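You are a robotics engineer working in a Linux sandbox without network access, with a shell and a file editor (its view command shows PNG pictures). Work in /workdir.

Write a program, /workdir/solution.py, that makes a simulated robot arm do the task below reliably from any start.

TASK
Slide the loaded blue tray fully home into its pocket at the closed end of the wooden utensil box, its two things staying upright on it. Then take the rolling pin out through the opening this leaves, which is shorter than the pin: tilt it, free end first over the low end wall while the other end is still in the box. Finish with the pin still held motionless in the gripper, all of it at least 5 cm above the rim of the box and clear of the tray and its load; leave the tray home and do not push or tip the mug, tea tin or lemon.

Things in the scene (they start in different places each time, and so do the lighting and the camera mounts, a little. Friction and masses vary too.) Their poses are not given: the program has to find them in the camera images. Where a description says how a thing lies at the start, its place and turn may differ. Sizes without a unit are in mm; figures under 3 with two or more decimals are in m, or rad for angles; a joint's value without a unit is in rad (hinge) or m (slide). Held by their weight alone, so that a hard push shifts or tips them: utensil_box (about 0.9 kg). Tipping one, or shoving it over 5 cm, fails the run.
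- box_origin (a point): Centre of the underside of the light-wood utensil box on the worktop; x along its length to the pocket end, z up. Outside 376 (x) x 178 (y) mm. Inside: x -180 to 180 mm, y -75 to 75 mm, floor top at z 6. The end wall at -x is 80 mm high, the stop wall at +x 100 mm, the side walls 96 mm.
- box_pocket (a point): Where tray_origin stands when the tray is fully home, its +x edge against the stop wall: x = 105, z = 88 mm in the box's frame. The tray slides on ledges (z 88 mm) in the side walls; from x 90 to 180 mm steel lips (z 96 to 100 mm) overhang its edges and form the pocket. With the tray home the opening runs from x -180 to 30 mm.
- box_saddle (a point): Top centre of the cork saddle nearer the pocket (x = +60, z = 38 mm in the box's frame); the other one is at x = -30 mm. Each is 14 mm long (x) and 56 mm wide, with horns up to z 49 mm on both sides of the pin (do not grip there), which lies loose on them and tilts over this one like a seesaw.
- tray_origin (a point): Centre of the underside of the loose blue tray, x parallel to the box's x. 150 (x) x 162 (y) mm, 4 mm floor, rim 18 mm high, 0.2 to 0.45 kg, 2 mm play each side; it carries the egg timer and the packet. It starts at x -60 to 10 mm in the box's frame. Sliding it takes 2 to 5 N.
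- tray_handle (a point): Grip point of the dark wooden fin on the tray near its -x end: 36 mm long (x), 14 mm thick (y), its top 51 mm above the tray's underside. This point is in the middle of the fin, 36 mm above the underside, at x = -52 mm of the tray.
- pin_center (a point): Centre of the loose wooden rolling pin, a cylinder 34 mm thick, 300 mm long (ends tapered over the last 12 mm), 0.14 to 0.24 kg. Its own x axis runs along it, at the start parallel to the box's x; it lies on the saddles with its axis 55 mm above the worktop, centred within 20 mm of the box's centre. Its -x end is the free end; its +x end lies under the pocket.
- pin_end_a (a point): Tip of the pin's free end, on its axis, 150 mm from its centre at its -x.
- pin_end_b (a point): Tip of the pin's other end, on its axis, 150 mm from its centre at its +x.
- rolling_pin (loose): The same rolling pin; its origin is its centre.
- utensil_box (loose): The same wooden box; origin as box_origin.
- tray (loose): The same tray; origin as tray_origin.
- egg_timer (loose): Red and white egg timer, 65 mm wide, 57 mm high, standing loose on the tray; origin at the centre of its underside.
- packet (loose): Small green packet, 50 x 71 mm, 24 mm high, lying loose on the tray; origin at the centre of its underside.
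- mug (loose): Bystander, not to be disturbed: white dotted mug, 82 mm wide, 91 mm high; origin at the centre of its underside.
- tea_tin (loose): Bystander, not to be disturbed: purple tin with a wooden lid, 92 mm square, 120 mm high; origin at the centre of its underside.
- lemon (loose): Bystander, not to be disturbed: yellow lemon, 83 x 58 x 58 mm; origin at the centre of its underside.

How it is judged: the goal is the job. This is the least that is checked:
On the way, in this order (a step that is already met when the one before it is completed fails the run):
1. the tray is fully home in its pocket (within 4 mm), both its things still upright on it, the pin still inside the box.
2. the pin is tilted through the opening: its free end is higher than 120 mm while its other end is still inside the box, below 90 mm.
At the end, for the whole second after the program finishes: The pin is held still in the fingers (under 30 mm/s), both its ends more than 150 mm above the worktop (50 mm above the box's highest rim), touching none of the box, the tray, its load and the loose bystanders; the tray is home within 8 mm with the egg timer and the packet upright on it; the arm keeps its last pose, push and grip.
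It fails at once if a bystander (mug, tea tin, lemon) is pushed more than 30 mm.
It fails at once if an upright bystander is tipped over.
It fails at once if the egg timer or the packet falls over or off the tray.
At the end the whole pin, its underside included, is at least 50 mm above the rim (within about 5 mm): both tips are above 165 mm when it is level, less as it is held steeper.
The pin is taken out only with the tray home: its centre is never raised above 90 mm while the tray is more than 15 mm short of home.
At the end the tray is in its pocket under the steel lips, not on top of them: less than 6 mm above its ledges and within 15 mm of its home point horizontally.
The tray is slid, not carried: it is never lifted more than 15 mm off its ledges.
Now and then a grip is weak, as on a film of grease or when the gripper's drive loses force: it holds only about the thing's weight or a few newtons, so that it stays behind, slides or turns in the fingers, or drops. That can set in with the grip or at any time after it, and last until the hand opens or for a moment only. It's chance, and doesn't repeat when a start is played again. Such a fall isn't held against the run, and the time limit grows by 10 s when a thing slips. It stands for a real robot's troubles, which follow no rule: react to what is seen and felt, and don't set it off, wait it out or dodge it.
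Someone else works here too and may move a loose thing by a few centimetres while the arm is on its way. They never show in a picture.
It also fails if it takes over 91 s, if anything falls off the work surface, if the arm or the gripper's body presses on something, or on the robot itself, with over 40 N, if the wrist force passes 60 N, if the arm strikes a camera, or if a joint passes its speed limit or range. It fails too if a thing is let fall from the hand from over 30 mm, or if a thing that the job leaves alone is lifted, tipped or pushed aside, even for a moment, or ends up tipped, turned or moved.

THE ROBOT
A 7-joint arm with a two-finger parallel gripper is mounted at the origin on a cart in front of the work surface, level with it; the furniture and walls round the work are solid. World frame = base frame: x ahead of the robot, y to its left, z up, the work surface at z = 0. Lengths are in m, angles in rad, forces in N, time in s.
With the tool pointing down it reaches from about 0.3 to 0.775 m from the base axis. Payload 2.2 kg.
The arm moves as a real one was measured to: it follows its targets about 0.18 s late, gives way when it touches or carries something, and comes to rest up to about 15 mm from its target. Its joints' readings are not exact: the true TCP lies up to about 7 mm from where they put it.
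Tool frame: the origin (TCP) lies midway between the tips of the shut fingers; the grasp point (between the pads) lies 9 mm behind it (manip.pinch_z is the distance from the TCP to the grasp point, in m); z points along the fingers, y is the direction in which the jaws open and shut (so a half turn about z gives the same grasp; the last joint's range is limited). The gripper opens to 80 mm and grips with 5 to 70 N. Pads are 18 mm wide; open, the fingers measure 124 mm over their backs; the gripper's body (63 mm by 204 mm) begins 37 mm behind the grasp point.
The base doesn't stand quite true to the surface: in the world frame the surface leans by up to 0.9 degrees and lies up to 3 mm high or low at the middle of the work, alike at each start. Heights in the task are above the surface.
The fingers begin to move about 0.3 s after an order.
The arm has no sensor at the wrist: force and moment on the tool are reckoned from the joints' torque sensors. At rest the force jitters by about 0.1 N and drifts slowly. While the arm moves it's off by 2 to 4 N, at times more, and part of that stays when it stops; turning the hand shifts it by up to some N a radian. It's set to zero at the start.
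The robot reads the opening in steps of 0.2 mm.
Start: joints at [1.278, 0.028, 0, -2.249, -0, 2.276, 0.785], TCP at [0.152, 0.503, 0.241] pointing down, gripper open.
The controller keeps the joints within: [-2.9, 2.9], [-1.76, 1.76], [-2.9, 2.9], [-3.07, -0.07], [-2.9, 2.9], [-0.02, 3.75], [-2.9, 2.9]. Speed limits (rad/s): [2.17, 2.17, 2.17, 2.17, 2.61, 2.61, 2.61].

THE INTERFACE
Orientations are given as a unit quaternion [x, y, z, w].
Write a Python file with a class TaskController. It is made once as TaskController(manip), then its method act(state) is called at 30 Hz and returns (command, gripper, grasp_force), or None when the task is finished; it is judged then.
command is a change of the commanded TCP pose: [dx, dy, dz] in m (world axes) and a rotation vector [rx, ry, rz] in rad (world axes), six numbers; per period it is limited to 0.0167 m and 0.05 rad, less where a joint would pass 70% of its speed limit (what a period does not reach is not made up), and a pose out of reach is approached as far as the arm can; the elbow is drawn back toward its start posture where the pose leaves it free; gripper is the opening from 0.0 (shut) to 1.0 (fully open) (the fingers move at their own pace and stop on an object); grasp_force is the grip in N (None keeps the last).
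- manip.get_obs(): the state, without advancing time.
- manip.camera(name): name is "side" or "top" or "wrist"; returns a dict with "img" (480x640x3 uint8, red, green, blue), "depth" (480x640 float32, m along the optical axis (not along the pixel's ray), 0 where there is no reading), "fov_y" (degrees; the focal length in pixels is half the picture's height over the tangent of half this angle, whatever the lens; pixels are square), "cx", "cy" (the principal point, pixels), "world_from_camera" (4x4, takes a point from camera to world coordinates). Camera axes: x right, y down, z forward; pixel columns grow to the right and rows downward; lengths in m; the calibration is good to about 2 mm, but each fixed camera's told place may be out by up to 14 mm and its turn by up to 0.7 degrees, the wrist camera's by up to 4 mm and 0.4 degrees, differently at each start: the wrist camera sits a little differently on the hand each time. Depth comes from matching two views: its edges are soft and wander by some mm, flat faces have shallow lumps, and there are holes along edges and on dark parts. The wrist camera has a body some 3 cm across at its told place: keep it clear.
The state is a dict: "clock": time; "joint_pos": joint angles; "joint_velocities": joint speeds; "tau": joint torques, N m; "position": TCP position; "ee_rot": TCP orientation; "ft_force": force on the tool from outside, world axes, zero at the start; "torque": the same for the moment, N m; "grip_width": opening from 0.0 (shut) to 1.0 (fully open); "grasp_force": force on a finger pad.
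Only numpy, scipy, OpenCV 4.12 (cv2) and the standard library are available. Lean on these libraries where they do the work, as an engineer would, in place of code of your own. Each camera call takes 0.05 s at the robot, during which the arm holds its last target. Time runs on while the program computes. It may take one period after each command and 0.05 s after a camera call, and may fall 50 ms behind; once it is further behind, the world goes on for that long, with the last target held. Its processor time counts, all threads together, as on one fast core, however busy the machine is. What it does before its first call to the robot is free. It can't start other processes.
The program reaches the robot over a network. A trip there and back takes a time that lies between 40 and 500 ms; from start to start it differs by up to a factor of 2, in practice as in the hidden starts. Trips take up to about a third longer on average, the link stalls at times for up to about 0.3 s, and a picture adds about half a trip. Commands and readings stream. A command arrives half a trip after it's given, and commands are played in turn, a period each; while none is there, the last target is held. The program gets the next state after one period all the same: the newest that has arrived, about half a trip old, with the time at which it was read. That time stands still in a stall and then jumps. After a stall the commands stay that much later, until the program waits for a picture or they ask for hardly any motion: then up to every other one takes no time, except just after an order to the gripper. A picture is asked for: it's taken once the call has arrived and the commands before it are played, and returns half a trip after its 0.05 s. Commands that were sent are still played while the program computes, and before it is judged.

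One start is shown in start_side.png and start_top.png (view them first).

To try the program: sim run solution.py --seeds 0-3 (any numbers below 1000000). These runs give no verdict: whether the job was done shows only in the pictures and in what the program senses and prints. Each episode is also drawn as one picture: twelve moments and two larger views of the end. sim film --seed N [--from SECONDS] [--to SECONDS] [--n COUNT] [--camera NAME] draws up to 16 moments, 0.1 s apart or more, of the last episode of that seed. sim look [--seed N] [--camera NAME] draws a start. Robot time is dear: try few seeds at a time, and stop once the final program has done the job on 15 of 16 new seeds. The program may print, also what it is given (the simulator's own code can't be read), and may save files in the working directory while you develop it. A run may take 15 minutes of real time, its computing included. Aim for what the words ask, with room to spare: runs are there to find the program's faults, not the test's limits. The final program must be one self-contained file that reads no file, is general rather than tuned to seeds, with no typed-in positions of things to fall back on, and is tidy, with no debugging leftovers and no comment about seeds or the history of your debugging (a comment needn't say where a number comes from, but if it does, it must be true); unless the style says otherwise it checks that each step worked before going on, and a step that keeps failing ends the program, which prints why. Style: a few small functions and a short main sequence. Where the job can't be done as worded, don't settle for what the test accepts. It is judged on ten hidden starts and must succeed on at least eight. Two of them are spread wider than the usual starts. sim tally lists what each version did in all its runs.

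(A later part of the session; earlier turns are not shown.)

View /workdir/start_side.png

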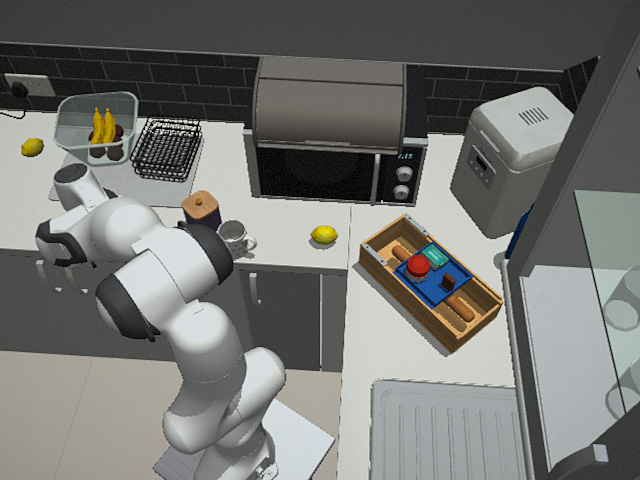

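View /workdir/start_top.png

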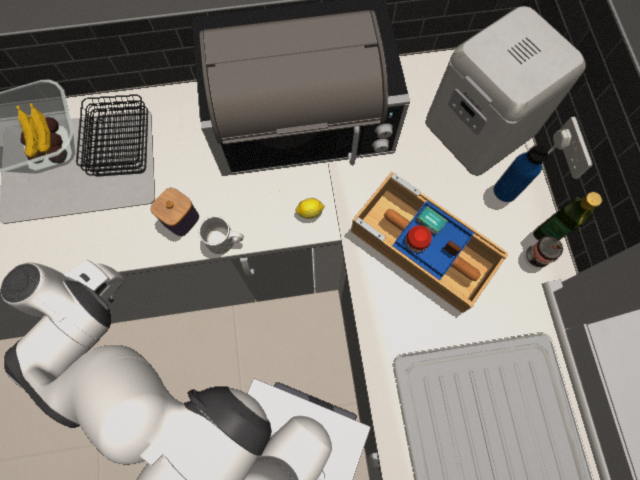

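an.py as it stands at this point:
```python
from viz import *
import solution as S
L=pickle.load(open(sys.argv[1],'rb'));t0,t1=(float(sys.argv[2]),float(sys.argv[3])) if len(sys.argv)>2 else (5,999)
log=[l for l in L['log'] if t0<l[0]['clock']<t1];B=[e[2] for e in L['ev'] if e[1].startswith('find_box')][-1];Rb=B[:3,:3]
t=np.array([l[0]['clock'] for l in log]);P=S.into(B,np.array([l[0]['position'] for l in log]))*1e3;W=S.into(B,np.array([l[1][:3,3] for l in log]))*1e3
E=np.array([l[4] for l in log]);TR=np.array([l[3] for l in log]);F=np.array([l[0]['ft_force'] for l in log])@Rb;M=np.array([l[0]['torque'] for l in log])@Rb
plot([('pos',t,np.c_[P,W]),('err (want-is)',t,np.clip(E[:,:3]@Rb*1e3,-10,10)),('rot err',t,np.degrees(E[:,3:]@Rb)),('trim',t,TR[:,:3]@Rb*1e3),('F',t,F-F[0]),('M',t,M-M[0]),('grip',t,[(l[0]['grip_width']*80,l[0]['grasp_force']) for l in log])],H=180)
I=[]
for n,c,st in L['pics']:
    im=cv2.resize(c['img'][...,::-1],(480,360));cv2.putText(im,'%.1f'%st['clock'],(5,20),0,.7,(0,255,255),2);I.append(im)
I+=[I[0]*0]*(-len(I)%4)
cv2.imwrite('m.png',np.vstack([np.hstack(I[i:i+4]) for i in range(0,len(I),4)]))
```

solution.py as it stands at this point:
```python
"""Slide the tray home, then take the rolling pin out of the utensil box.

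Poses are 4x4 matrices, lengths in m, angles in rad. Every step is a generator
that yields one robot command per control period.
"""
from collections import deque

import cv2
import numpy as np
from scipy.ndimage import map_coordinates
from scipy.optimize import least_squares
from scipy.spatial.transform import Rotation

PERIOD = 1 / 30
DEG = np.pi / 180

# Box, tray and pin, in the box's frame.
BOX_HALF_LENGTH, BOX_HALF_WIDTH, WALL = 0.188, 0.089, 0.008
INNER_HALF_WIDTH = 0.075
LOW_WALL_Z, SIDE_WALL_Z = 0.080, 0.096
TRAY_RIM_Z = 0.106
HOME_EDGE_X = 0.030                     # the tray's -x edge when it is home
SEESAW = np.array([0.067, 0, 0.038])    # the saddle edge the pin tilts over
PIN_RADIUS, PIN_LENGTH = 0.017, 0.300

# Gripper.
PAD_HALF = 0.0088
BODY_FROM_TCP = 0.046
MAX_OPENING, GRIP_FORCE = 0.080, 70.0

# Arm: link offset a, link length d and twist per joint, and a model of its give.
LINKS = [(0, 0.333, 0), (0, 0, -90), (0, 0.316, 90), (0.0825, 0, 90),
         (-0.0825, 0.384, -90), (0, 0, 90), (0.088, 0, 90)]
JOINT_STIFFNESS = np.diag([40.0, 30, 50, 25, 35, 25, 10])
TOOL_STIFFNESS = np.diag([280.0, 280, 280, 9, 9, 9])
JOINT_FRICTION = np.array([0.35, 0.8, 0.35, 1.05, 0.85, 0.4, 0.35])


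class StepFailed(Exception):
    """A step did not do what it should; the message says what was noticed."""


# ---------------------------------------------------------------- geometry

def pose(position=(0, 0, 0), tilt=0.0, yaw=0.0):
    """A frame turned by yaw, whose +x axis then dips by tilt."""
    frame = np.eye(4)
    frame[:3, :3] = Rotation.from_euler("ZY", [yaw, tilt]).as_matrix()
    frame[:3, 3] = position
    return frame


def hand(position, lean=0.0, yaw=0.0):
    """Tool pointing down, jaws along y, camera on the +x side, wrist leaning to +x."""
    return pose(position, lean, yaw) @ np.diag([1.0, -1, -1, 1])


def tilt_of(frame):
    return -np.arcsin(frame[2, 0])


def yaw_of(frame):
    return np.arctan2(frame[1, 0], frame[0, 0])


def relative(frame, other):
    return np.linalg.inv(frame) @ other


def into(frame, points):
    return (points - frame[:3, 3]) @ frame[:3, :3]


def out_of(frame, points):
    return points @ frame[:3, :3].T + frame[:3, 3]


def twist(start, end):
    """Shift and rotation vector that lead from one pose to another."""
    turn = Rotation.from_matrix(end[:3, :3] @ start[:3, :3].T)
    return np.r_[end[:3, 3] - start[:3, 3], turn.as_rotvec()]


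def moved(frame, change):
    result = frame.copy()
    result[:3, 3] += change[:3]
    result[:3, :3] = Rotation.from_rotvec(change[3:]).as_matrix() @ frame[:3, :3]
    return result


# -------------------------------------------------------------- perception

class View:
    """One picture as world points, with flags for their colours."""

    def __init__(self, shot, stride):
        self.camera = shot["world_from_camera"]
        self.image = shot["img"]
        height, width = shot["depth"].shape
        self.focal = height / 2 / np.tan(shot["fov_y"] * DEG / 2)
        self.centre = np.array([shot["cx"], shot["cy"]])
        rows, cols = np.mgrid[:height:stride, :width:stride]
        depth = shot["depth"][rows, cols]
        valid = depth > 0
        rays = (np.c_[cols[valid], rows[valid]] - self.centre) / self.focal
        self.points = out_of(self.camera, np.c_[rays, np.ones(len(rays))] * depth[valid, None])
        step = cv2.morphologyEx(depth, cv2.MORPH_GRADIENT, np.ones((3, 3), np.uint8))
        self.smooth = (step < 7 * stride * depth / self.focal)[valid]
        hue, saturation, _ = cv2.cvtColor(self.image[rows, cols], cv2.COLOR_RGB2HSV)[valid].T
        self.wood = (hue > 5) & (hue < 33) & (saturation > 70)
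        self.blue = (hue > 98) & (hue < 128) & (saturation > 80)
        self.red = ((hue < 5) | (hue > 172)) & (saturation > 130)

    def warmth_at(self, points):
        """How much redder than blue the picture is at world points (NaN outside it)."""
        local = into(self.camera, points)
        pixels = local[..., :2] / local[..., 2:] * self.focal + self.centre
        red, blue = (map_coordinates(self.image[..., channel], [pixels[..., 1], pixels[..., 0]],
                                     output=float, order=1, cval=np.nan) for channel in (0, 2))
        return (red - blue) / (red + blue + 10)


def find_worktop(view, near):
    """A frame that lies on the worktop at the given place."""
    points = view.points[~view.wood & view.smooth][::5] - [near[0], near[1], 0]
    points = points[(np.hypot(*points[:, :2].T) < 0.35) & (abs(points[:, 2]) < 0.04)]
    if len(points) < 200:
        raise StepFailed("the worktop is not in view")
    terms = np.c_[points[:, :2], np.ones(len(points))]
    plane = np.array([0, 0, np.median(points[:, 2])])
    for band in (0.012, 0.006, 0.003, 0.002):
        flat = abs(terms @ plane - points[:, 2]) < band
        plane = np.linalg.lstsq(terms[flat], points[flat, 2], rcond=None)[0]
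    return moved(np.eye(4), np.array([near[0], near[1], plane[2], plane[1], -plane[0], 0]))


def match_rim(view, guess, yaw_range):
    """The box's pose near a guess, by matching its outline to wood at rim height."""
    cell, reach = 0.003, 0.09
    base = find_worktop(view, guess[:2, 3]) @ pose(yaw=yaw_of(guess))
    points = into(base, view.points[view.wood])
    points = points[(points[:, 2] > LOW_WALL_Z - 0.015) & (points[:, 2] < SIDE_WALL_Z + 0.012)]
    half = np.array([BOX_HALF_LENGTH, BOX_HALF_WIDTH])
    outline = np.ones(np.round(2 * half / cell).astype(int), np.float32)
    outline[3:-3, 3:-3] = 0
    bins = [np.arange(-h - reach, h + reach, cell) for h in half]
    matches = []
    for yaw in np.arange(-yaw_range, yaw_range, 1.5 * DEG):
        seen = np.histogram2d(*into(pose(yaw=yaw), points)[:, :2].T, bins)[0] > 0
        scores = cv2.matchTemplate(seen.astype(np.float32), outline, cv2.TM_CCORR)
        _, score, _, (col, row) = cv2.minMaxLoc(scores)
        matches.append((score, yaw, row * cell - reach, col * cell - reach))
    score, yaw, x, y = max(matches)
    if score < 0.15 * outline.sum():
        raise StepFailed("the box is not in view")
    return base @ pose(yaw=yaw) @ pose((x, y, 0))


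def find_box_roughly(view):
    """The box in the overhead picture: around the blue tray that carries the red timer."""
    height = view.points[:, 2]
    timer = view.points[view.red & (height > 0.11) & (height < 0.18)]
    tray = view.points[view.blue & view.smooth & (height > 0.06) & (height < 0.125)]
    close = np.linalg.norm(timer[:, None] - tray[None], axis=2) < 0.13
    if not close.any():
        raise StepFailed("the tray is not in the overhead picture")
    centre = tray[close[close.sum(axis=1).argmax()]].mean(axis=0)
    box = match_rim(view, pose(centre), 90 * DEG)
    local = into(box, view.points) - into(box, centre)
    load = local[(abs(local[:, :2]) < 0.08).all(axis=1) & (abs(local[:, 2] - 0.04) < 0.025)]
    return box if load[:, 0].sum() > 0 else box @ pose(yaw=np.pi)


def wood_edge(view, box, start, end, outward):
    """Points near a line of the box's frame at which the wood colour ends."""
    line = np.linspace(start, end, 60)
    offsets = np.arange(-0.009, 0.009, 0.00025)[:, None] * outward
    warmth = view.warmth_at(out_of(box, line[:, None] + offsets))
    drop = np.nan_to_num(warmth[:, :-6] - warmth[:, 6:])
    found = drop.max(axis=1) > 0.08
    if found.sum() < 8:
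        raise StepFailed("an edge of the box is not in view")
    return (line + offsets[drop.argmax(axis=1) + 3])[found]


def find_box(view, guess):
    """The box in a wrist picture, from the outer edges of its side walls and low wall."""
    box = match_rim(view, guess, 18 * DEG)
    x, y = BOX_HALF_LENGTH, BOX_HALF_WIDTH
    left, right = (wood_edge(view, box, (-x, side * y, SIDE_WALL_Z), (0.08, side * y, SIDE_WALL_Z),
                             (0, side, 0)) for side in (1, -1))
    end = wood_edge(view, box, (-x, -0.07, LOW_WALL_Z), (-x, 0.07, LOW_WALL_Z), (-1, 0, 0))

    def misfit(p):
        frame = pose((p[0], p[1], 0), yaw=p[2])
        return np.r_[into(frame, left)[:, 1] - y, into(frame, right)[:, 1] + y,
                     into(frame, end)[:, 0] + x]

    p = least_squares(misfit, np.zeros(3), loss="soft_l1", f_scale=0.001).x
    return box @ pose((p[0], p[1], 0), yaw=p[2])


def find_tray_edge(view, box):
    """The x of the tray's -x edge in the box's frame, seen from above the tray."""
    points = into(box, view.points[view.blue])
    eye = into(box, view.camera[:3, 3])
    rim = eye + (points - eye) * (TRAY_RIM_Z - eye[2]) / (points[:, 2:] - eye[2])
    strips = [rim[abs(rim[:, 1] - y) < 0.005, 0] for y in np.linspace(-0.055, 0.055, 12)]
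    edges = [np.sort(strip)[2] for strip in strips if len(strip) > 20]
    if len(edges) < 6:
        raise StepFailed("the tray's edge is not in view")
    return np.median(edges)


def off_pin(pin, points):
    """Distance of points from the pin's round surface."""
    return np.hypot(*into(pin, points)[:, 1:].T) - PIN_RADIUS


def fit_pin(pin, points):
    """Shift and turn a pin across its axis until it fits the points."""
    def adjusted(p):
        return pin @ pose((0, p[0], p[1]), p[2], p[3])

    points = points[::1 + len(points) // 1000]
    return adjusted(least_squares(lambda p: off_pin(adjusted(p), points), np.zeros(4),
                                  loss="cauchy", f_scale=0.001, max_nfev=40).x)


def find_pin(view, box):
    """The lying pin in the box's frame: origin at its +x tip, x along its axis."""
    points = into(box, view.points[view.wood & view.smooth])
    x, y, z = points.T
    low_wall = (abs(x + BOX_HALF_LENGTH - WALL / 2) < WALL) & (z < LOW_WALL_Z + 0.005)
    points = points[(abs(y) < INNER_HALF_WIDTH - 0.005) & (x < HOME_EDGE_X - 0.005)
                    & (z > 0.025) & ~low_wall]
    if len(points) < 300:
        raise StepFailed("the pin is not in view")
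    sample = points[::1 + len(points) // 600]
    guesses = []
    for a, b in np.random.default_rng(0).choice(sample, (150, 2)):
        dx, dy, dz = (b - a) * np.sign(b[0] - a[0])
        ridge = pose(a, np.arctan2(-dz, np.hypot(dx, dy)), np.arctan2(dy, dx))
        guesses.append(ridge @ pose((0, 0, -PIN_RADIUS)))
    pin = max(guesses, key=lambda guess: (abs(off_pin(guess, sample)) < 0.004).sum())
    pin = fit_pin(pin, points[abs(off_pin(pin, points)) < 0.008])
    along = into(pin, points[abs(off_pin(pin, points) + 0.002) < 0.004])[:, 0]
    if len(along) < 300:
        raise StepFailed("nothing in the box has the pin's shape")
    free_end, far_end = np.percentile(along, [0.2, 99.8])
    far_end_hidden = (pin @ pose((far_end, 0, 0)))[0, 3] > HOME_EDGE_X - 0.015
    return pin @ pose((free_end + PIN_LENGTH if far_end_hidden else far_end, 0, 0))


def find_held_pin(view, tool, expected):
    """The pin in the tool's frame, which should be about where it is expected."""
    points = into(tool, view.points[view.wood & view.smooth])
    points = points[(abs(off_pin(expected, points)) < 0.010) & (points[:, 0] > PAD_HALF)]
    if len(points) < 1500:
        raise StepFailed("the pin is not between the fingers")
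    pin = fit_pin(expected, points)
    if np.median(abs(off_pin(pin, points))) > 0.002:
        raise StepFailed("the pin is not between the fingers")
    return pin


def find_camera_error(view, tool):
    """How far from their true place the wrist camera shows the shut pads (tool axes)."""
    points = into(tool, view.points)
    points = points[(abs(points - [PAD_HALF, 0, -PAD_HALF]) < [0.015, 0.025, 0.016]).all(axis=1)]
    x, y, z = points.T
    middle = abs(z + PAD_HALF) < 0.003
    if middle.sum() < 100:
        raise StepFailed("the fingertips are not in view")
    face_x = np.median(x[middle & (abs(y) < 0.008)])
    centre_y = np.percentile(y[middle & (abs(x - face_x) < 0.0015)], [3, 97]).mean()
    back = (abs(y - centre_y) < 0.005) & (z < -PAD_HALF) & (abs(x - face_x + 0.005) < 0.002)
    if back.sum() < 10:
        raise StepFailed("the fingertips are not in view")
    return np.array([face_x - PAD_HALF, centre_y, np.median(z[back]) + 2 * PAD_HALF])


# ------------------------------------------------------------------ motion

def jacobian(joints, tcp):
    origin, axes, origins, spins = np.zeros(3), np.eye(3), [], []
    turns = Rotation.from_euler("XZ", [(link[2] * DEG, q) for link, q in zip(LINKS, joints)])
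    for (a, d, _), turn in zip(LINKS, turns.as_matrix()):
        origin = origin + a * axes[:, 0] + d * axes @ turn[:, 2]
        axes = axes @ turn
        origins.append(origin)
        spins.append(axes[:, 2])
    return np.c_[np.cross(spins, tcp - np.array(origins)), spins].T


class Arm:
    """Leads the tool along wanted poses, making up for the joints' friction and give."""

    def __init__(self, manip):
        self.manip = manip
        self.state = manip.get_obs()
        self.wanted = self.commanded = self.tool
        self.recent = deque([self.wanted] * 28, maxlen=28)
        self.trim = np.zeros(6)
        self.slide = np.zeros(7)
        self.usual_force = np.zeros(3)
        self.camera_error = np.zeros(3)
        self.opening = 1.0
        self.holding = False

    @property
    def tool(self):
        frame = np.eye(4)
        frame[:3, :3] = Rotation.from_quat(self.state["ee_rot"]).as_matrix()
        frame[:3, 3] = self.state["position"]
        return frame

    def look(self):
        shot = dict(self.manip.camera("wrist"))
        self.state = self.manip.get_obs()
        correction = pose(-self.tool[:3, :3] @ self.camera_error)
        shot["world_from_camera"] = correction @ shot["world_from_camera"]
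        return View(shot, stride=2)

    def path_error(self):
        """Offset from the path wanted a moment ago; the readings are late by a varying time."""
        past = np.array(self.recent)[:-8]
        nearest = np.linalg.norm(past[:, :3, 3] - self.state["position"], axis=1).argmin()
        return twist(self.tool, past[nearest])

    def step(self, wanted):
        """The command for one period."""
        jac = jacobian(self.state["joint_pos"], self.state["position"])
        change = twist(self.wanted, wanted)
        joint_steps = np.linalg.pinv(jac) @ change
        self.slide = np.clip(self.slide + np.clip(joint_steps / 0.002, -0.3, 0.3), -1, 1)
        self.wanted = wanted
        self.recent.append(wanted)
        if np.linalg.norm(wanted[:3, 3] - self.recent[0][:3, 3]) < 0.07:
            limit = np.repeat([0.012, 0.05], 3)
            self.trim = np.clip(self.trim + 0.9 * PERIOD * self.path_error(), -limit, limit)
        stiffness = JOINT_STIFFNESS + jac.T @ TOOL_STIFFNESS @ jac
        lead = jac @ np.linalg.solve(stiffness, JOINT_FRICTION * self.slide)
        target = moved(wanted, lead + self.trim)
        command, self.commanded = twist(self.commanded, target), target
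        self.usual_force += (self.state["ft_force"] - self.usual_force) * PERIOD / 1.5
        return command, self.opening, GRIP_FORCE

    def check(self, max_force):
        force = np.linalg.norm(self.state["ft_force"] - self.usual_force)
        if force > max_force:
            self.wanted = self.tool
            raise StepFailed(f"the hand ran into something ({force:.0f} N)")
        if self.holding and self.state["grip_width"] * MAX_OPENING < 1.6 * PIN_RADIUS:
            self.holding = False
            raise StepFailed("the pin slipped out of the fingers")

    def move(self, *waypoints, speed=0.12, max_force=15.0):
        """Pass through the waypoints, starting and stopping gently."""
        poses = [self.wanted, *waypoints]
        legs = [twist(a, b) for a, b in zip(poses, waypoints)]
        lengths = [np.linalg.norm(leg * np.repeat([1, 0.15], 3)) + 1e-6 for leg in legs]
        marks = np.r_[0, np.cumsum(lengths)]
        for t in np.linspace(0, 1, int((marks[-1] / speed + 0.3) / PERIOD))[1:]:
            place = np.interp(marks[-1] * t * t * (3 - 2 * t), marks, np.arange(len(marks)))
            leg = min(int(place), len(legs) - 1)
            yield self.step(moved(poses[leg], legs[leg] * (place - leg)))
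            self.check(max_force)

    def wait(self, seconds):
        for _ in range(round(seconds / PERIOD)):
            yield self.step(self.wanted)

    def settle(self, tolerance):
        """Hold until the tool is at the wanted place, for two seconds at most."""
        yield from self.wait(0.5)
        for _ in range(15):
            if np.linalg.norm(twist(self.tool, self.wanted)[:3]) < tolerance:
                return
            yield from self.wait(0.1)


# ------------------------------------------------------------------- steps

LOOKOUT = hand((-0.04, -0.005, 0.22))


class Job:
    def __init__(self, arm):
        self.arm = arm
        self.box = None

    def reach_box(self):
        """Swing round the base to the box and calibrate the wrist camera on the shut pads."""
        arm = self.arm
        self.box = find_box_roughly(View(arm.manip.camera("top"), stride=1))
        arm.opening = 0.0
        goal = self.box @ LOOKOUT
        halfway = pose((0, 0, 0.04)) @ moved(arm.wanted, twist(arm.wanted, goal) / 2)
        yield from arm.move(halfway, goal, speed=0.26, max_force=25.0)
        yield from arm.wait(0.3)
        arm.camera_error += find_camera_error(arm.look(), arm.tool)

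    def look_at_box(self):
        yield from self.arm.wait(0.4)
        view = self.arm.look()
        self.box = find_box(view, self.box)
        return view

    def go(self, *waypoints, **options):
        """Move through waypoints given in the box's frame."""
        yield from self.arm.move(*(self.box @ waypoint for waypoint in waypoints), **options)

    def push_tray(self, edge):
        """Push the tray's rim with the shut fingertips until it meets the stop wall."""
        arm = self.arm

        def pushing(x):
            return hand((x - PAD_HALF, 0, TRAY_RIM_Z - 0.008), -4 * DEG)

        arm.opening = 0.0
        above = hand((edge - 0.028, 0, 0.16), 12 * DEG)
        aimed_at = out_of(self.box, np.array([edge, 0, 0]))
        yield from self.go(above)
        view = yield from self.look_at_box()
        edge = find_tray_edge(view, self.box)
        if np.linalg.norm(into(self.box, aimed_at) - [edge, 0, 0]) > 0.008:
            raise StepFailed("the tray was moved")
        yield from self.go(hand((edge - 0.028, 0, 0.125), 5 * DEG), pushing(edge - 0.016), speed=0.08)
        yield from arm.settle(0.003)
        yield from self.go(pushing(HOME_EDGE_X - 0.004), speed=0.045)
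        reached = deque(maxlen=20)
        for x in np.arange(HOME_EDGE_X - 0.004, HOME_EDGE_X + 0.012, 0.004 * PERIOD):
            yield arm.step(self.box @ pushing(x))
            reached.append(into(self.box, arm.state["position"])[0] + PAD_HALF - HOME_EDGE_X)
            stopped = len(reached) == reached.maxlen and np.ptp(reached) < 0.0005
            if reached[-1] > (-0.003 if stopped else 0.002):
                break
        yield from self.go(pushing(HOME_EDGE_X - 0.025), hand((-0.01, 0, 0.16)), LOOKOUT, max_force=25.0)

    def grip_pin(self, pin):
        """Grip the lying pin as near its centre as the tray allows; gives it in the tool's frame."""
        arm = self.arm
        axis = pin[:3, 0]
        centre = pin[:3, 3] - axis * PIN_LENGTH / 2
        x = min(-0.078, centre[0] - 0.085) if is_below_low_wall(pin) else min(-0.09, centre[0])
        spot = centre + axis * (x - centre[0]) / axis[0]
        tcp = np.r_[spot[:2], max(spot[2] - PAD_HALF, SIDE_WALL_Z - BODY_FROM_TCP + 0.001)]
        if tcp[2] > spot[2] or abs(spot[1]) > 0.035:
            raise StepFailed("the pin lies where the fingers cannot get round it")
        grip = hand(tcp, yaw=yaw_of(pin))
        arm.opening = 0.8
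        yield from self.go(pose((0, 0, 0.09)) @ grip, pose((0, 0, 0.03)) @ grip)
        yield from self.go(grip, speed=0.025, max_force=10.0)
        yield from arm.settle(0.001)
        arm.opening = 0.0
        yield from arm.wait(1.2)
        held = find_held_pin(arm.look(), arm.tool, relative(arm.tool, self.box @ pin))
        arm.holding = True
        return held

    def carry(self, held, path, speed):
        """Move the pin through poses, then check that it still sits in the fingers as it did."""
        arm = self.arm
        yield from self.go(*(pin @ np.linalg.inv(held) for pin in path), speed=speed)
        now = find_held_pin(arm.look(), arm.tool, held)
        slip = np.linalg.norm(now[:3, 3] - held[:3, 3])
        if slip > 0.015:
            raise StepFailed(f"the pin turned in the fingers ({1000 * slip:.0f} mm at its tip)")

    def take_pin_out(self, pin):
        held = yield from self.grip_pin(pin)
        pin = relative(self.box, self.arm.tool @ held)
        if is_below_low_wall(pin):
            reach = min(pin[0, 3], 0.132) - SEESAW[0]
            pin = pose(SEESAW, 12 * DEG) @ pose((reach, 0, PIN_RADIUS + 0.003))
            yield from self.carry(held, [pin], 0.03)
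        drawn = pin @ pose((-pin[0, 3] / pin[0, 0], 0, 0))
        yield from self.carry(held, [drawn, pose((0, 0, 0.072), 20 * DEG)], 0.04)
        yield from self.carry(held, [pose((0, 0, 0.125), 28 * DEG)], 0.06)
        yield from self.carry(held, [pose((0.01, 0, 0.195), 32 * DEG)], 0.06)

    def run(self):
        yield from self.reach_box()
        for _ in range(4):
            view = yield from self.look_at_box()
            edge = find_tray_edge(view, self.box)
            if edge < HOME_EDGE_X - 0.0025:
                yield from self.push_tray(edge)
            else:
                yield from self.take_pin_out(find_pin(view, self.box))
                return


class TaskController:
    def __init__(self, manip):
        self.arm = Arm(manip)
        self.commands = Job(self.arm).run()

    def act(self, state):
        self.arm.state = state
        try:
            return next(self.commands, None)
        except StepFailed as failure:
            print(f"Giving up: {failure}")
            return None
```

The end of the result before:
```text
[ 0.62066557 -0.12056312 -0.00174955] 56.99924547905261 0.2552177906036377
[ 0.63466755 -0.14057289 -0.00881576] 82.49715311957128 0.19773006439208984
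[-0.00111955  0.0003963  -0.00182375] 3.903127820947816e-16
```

```bash
cd /workdir; python3 - <<'E'
s=open('solution.py').read()
s=s.replace('''LOOKOUT = hand((-0.04, -0.005, 0.22))
''','''LOOKOUT = hand((-0.04, 0, 0.22))


def is_below_low_wall(pin):
    """Whether the pin's free end has still to be raised over the low wall."""
    return (pin @ pose((-PIN_LENGTH, 0, 0)))[0, 3] > -BOX_HALF_LENGTH
''')
s=s.replace('''        yield from self.go(pushing(HOME_EDGE_X - 0.025), hand(''','''        arm.opening = 0.8
        yield from self.go(pushing(HOME_EDGE_X - 0.025), hand(''')
open('solution.py','w').write(s)
E
cat > dev.sh <<'E'
cat solution.py hook.py $2 > dev.py; sim run dev.py --seeds $1
E
sh dev.sh 1; python3 an.py $(ls -t data/r*.pkl|head -1)
```

View /workdir/m.png

View /workdir/p.png

```text
seed 1: ran (9.99 s, 0.23 s of it while the program computed)
  peaks (forces smoothed over 0.04 s; joint_speed as a share of its limit): {'wrist_N': 0.63, 'joint_speed': 0.37}
  printed:
      0.0 find_box_roughly [ 634.7 -140.6   -8.8] tilt -0.65 yaw 82.50 roll 0.50
      4.7 find_camera_error [-2.5 -4.3 -0.8]
      5.4 find_box [ 6.538e+02 -1.671e+02 -6.000e-01] tilt 0.92 yaw 81.85 roll -0.23
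      5.4 find_tray_edge -101.4
      7.5 find_box [ 653.8 -164.5   -2.1] tilt 0.81 yaw 82.00 roll -0.29
      7.5 find_tray_edge -113.0
    Giving up: the tray was moved
    END 7.1 w 0.5 /workdir/data/r18175.pkl
seed 1 drawn, picture: /workdir/pics/film_4_1.png
1 run
```

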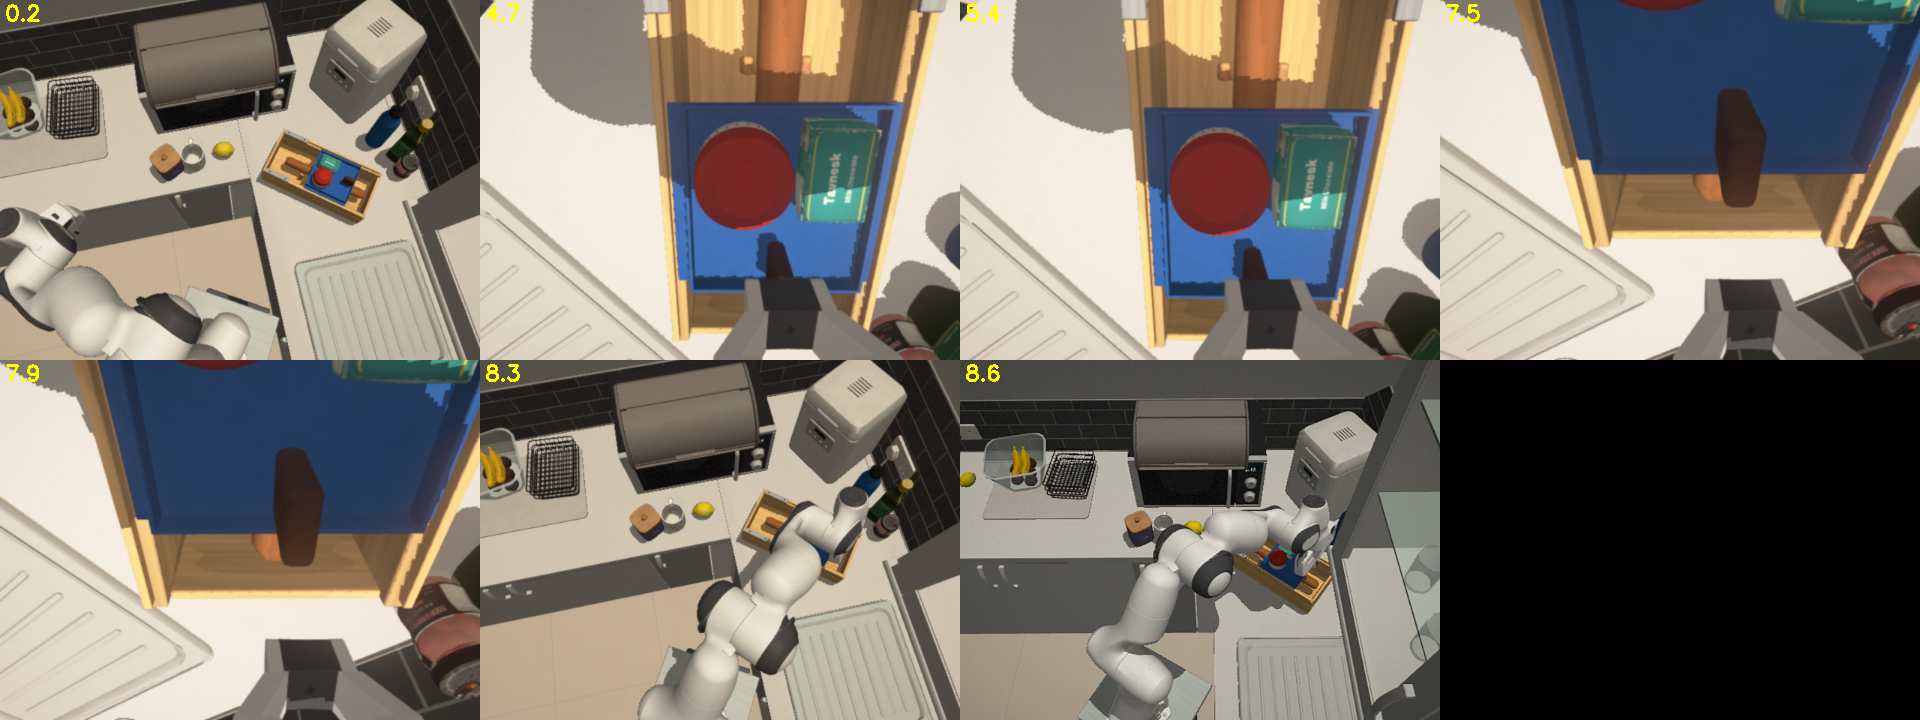

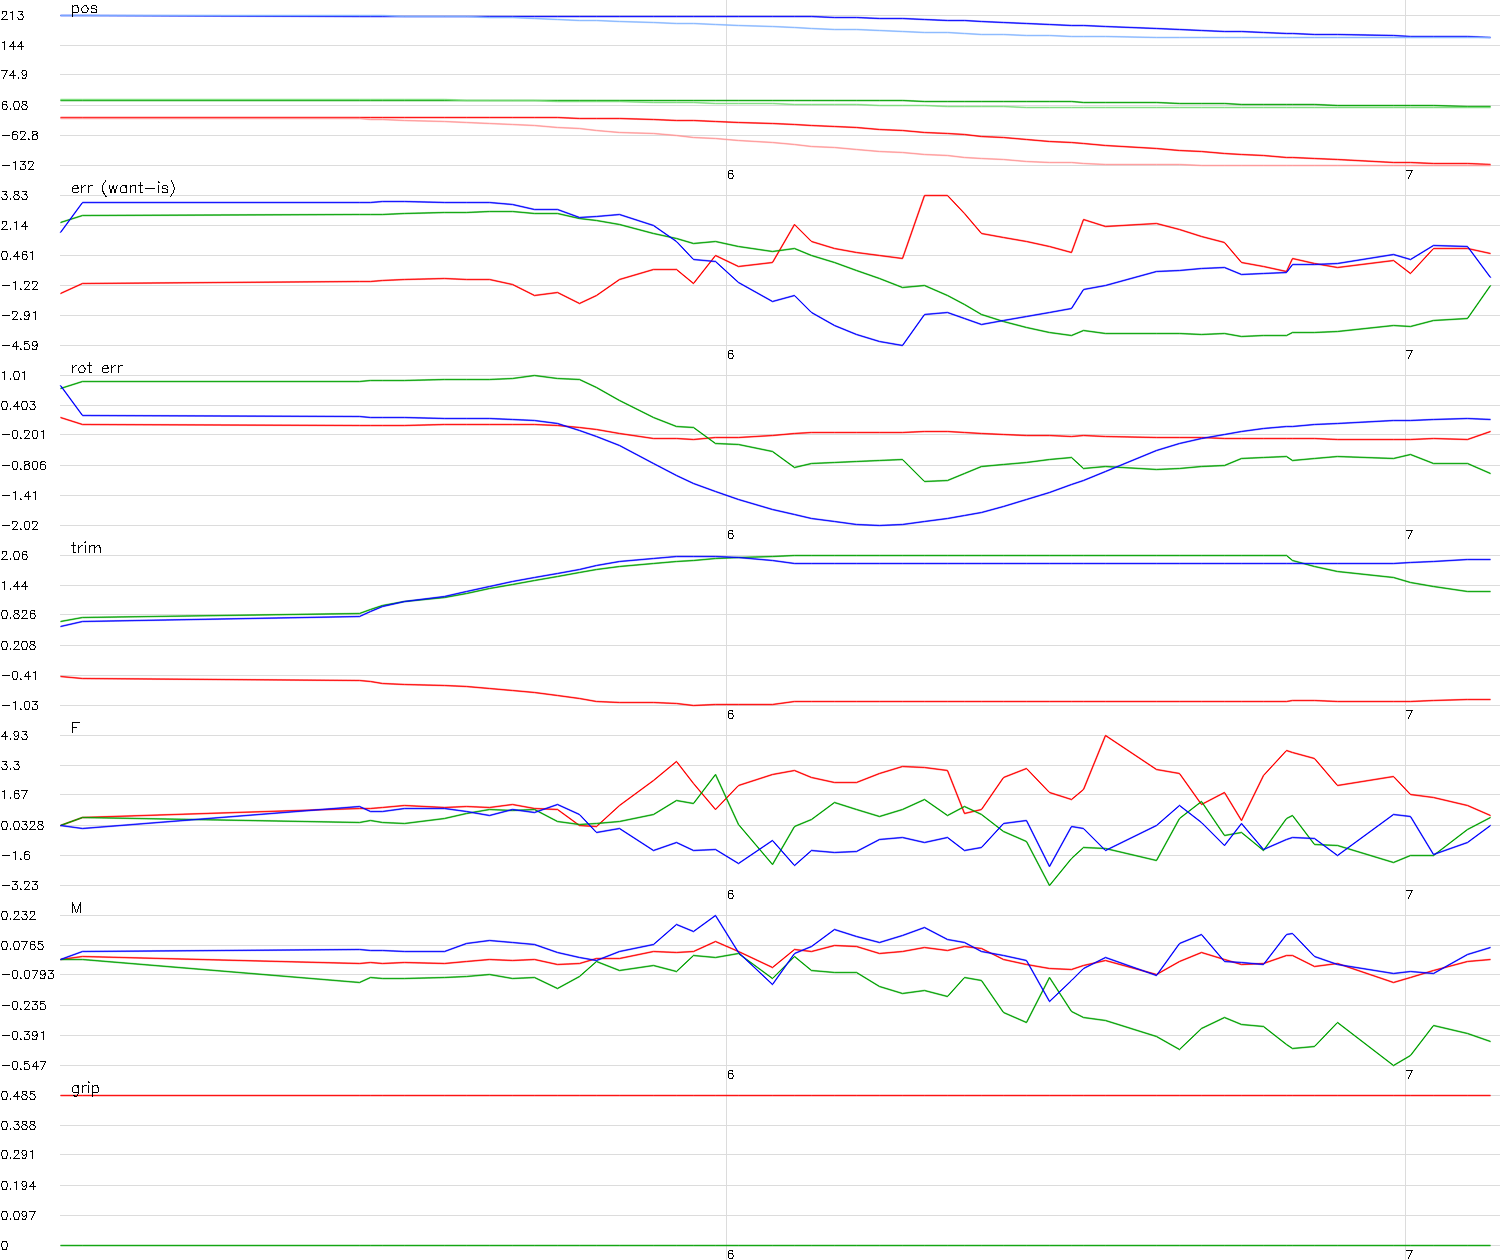

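```bash
cd /workdir; python3 - <<'E'
s=open('solution.py').read()
s=s.replace("    return np.median(edges)\n","    return np.sort(edges)[2]    # the fingers may hide the edge in many of the strips\n")
s=s.replace("goal = self.box @ LOOKOUT","goal = self.box @ HIGH_LOOKOUT")
s=s.replace("LOOKOUT = hand((-0.04, 0, 0.22))\n","LOOKOUT = hand((-0.05, 0, 0.21))\nHIGH_LOOKOUT = hand((-0.06, 0.015, 0.27), 6 * DEG)\n")
open('solution.py','w').write(s)
E
sh dev.sh 1; python3 an.py $(ls -t data/r*.pkl|head -1)
```

View /workdir/m.png

View /workdir/p.png

```text
seed 1: ran (38.39 s, 0.32 s of it while the program computed)
  peaks (forces smoothed over 0.04 s; joint_speed as a share of its limit): {'wrist_N': 4.47, 'joint_speed': 0.32}
  printed:
      0.0 find_box_roughly [ 634.7 -140.6   -8.8] tilt -0.65 yaw 82.50 roll 0.50
      4.7 find_camera_error [-2.3 -4.4 -0.8]
      5.4 find_box [ 654.2 -168.4   -0.8] tilt 0.93 yaw 81.81 roll -0.27
      5.4 find_tray_edge -112.6
      7.7 find_box [ 653.6 -164.8   -2.2] tilt 0.80 yaw 82.03 roll -0.31
      7.7 find_tray_edge -113.2
     18.1 find_box [ 654.3 -167.2   -1.3] tilt 0.94 yaw 81.82 roll -0.30
     18.1 find_tray_edge 29.6
     18.1 find_pin [142.5   0.   54.7] tilt -0.01 yaw 0.02 roll 0.01
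     24.6 find_held_pin [235.3  -8.9  -4.2] tilt -0.03 yaw -2.49 roll -0.12
     26.8 find_held_pin [235.3  -9.1  -3. ] tilt -0.19 yaw -2.55 roll -0.12
     31.9 find_held_pin [235.3  -8.2  -1.3] tilt -0.63 yaw -2.46 roll -0.12
     34.0 find_held_pin [ 2.353e+02 -8.700e+00 -1.000e-01] tilt -0.53 yaw -2.59 roll -0.12
     36.0 find_held_pin [ 2.353e+02 -8.700e+00  1.000e-01] tilt -0.54 yaw -2.50 roll -0.12
    END 35.6 w 33.0 /workdir/data/r18175.pkl
seed 1 drawn, picture: /workdir/pics/film_5_1.png
1 run
```

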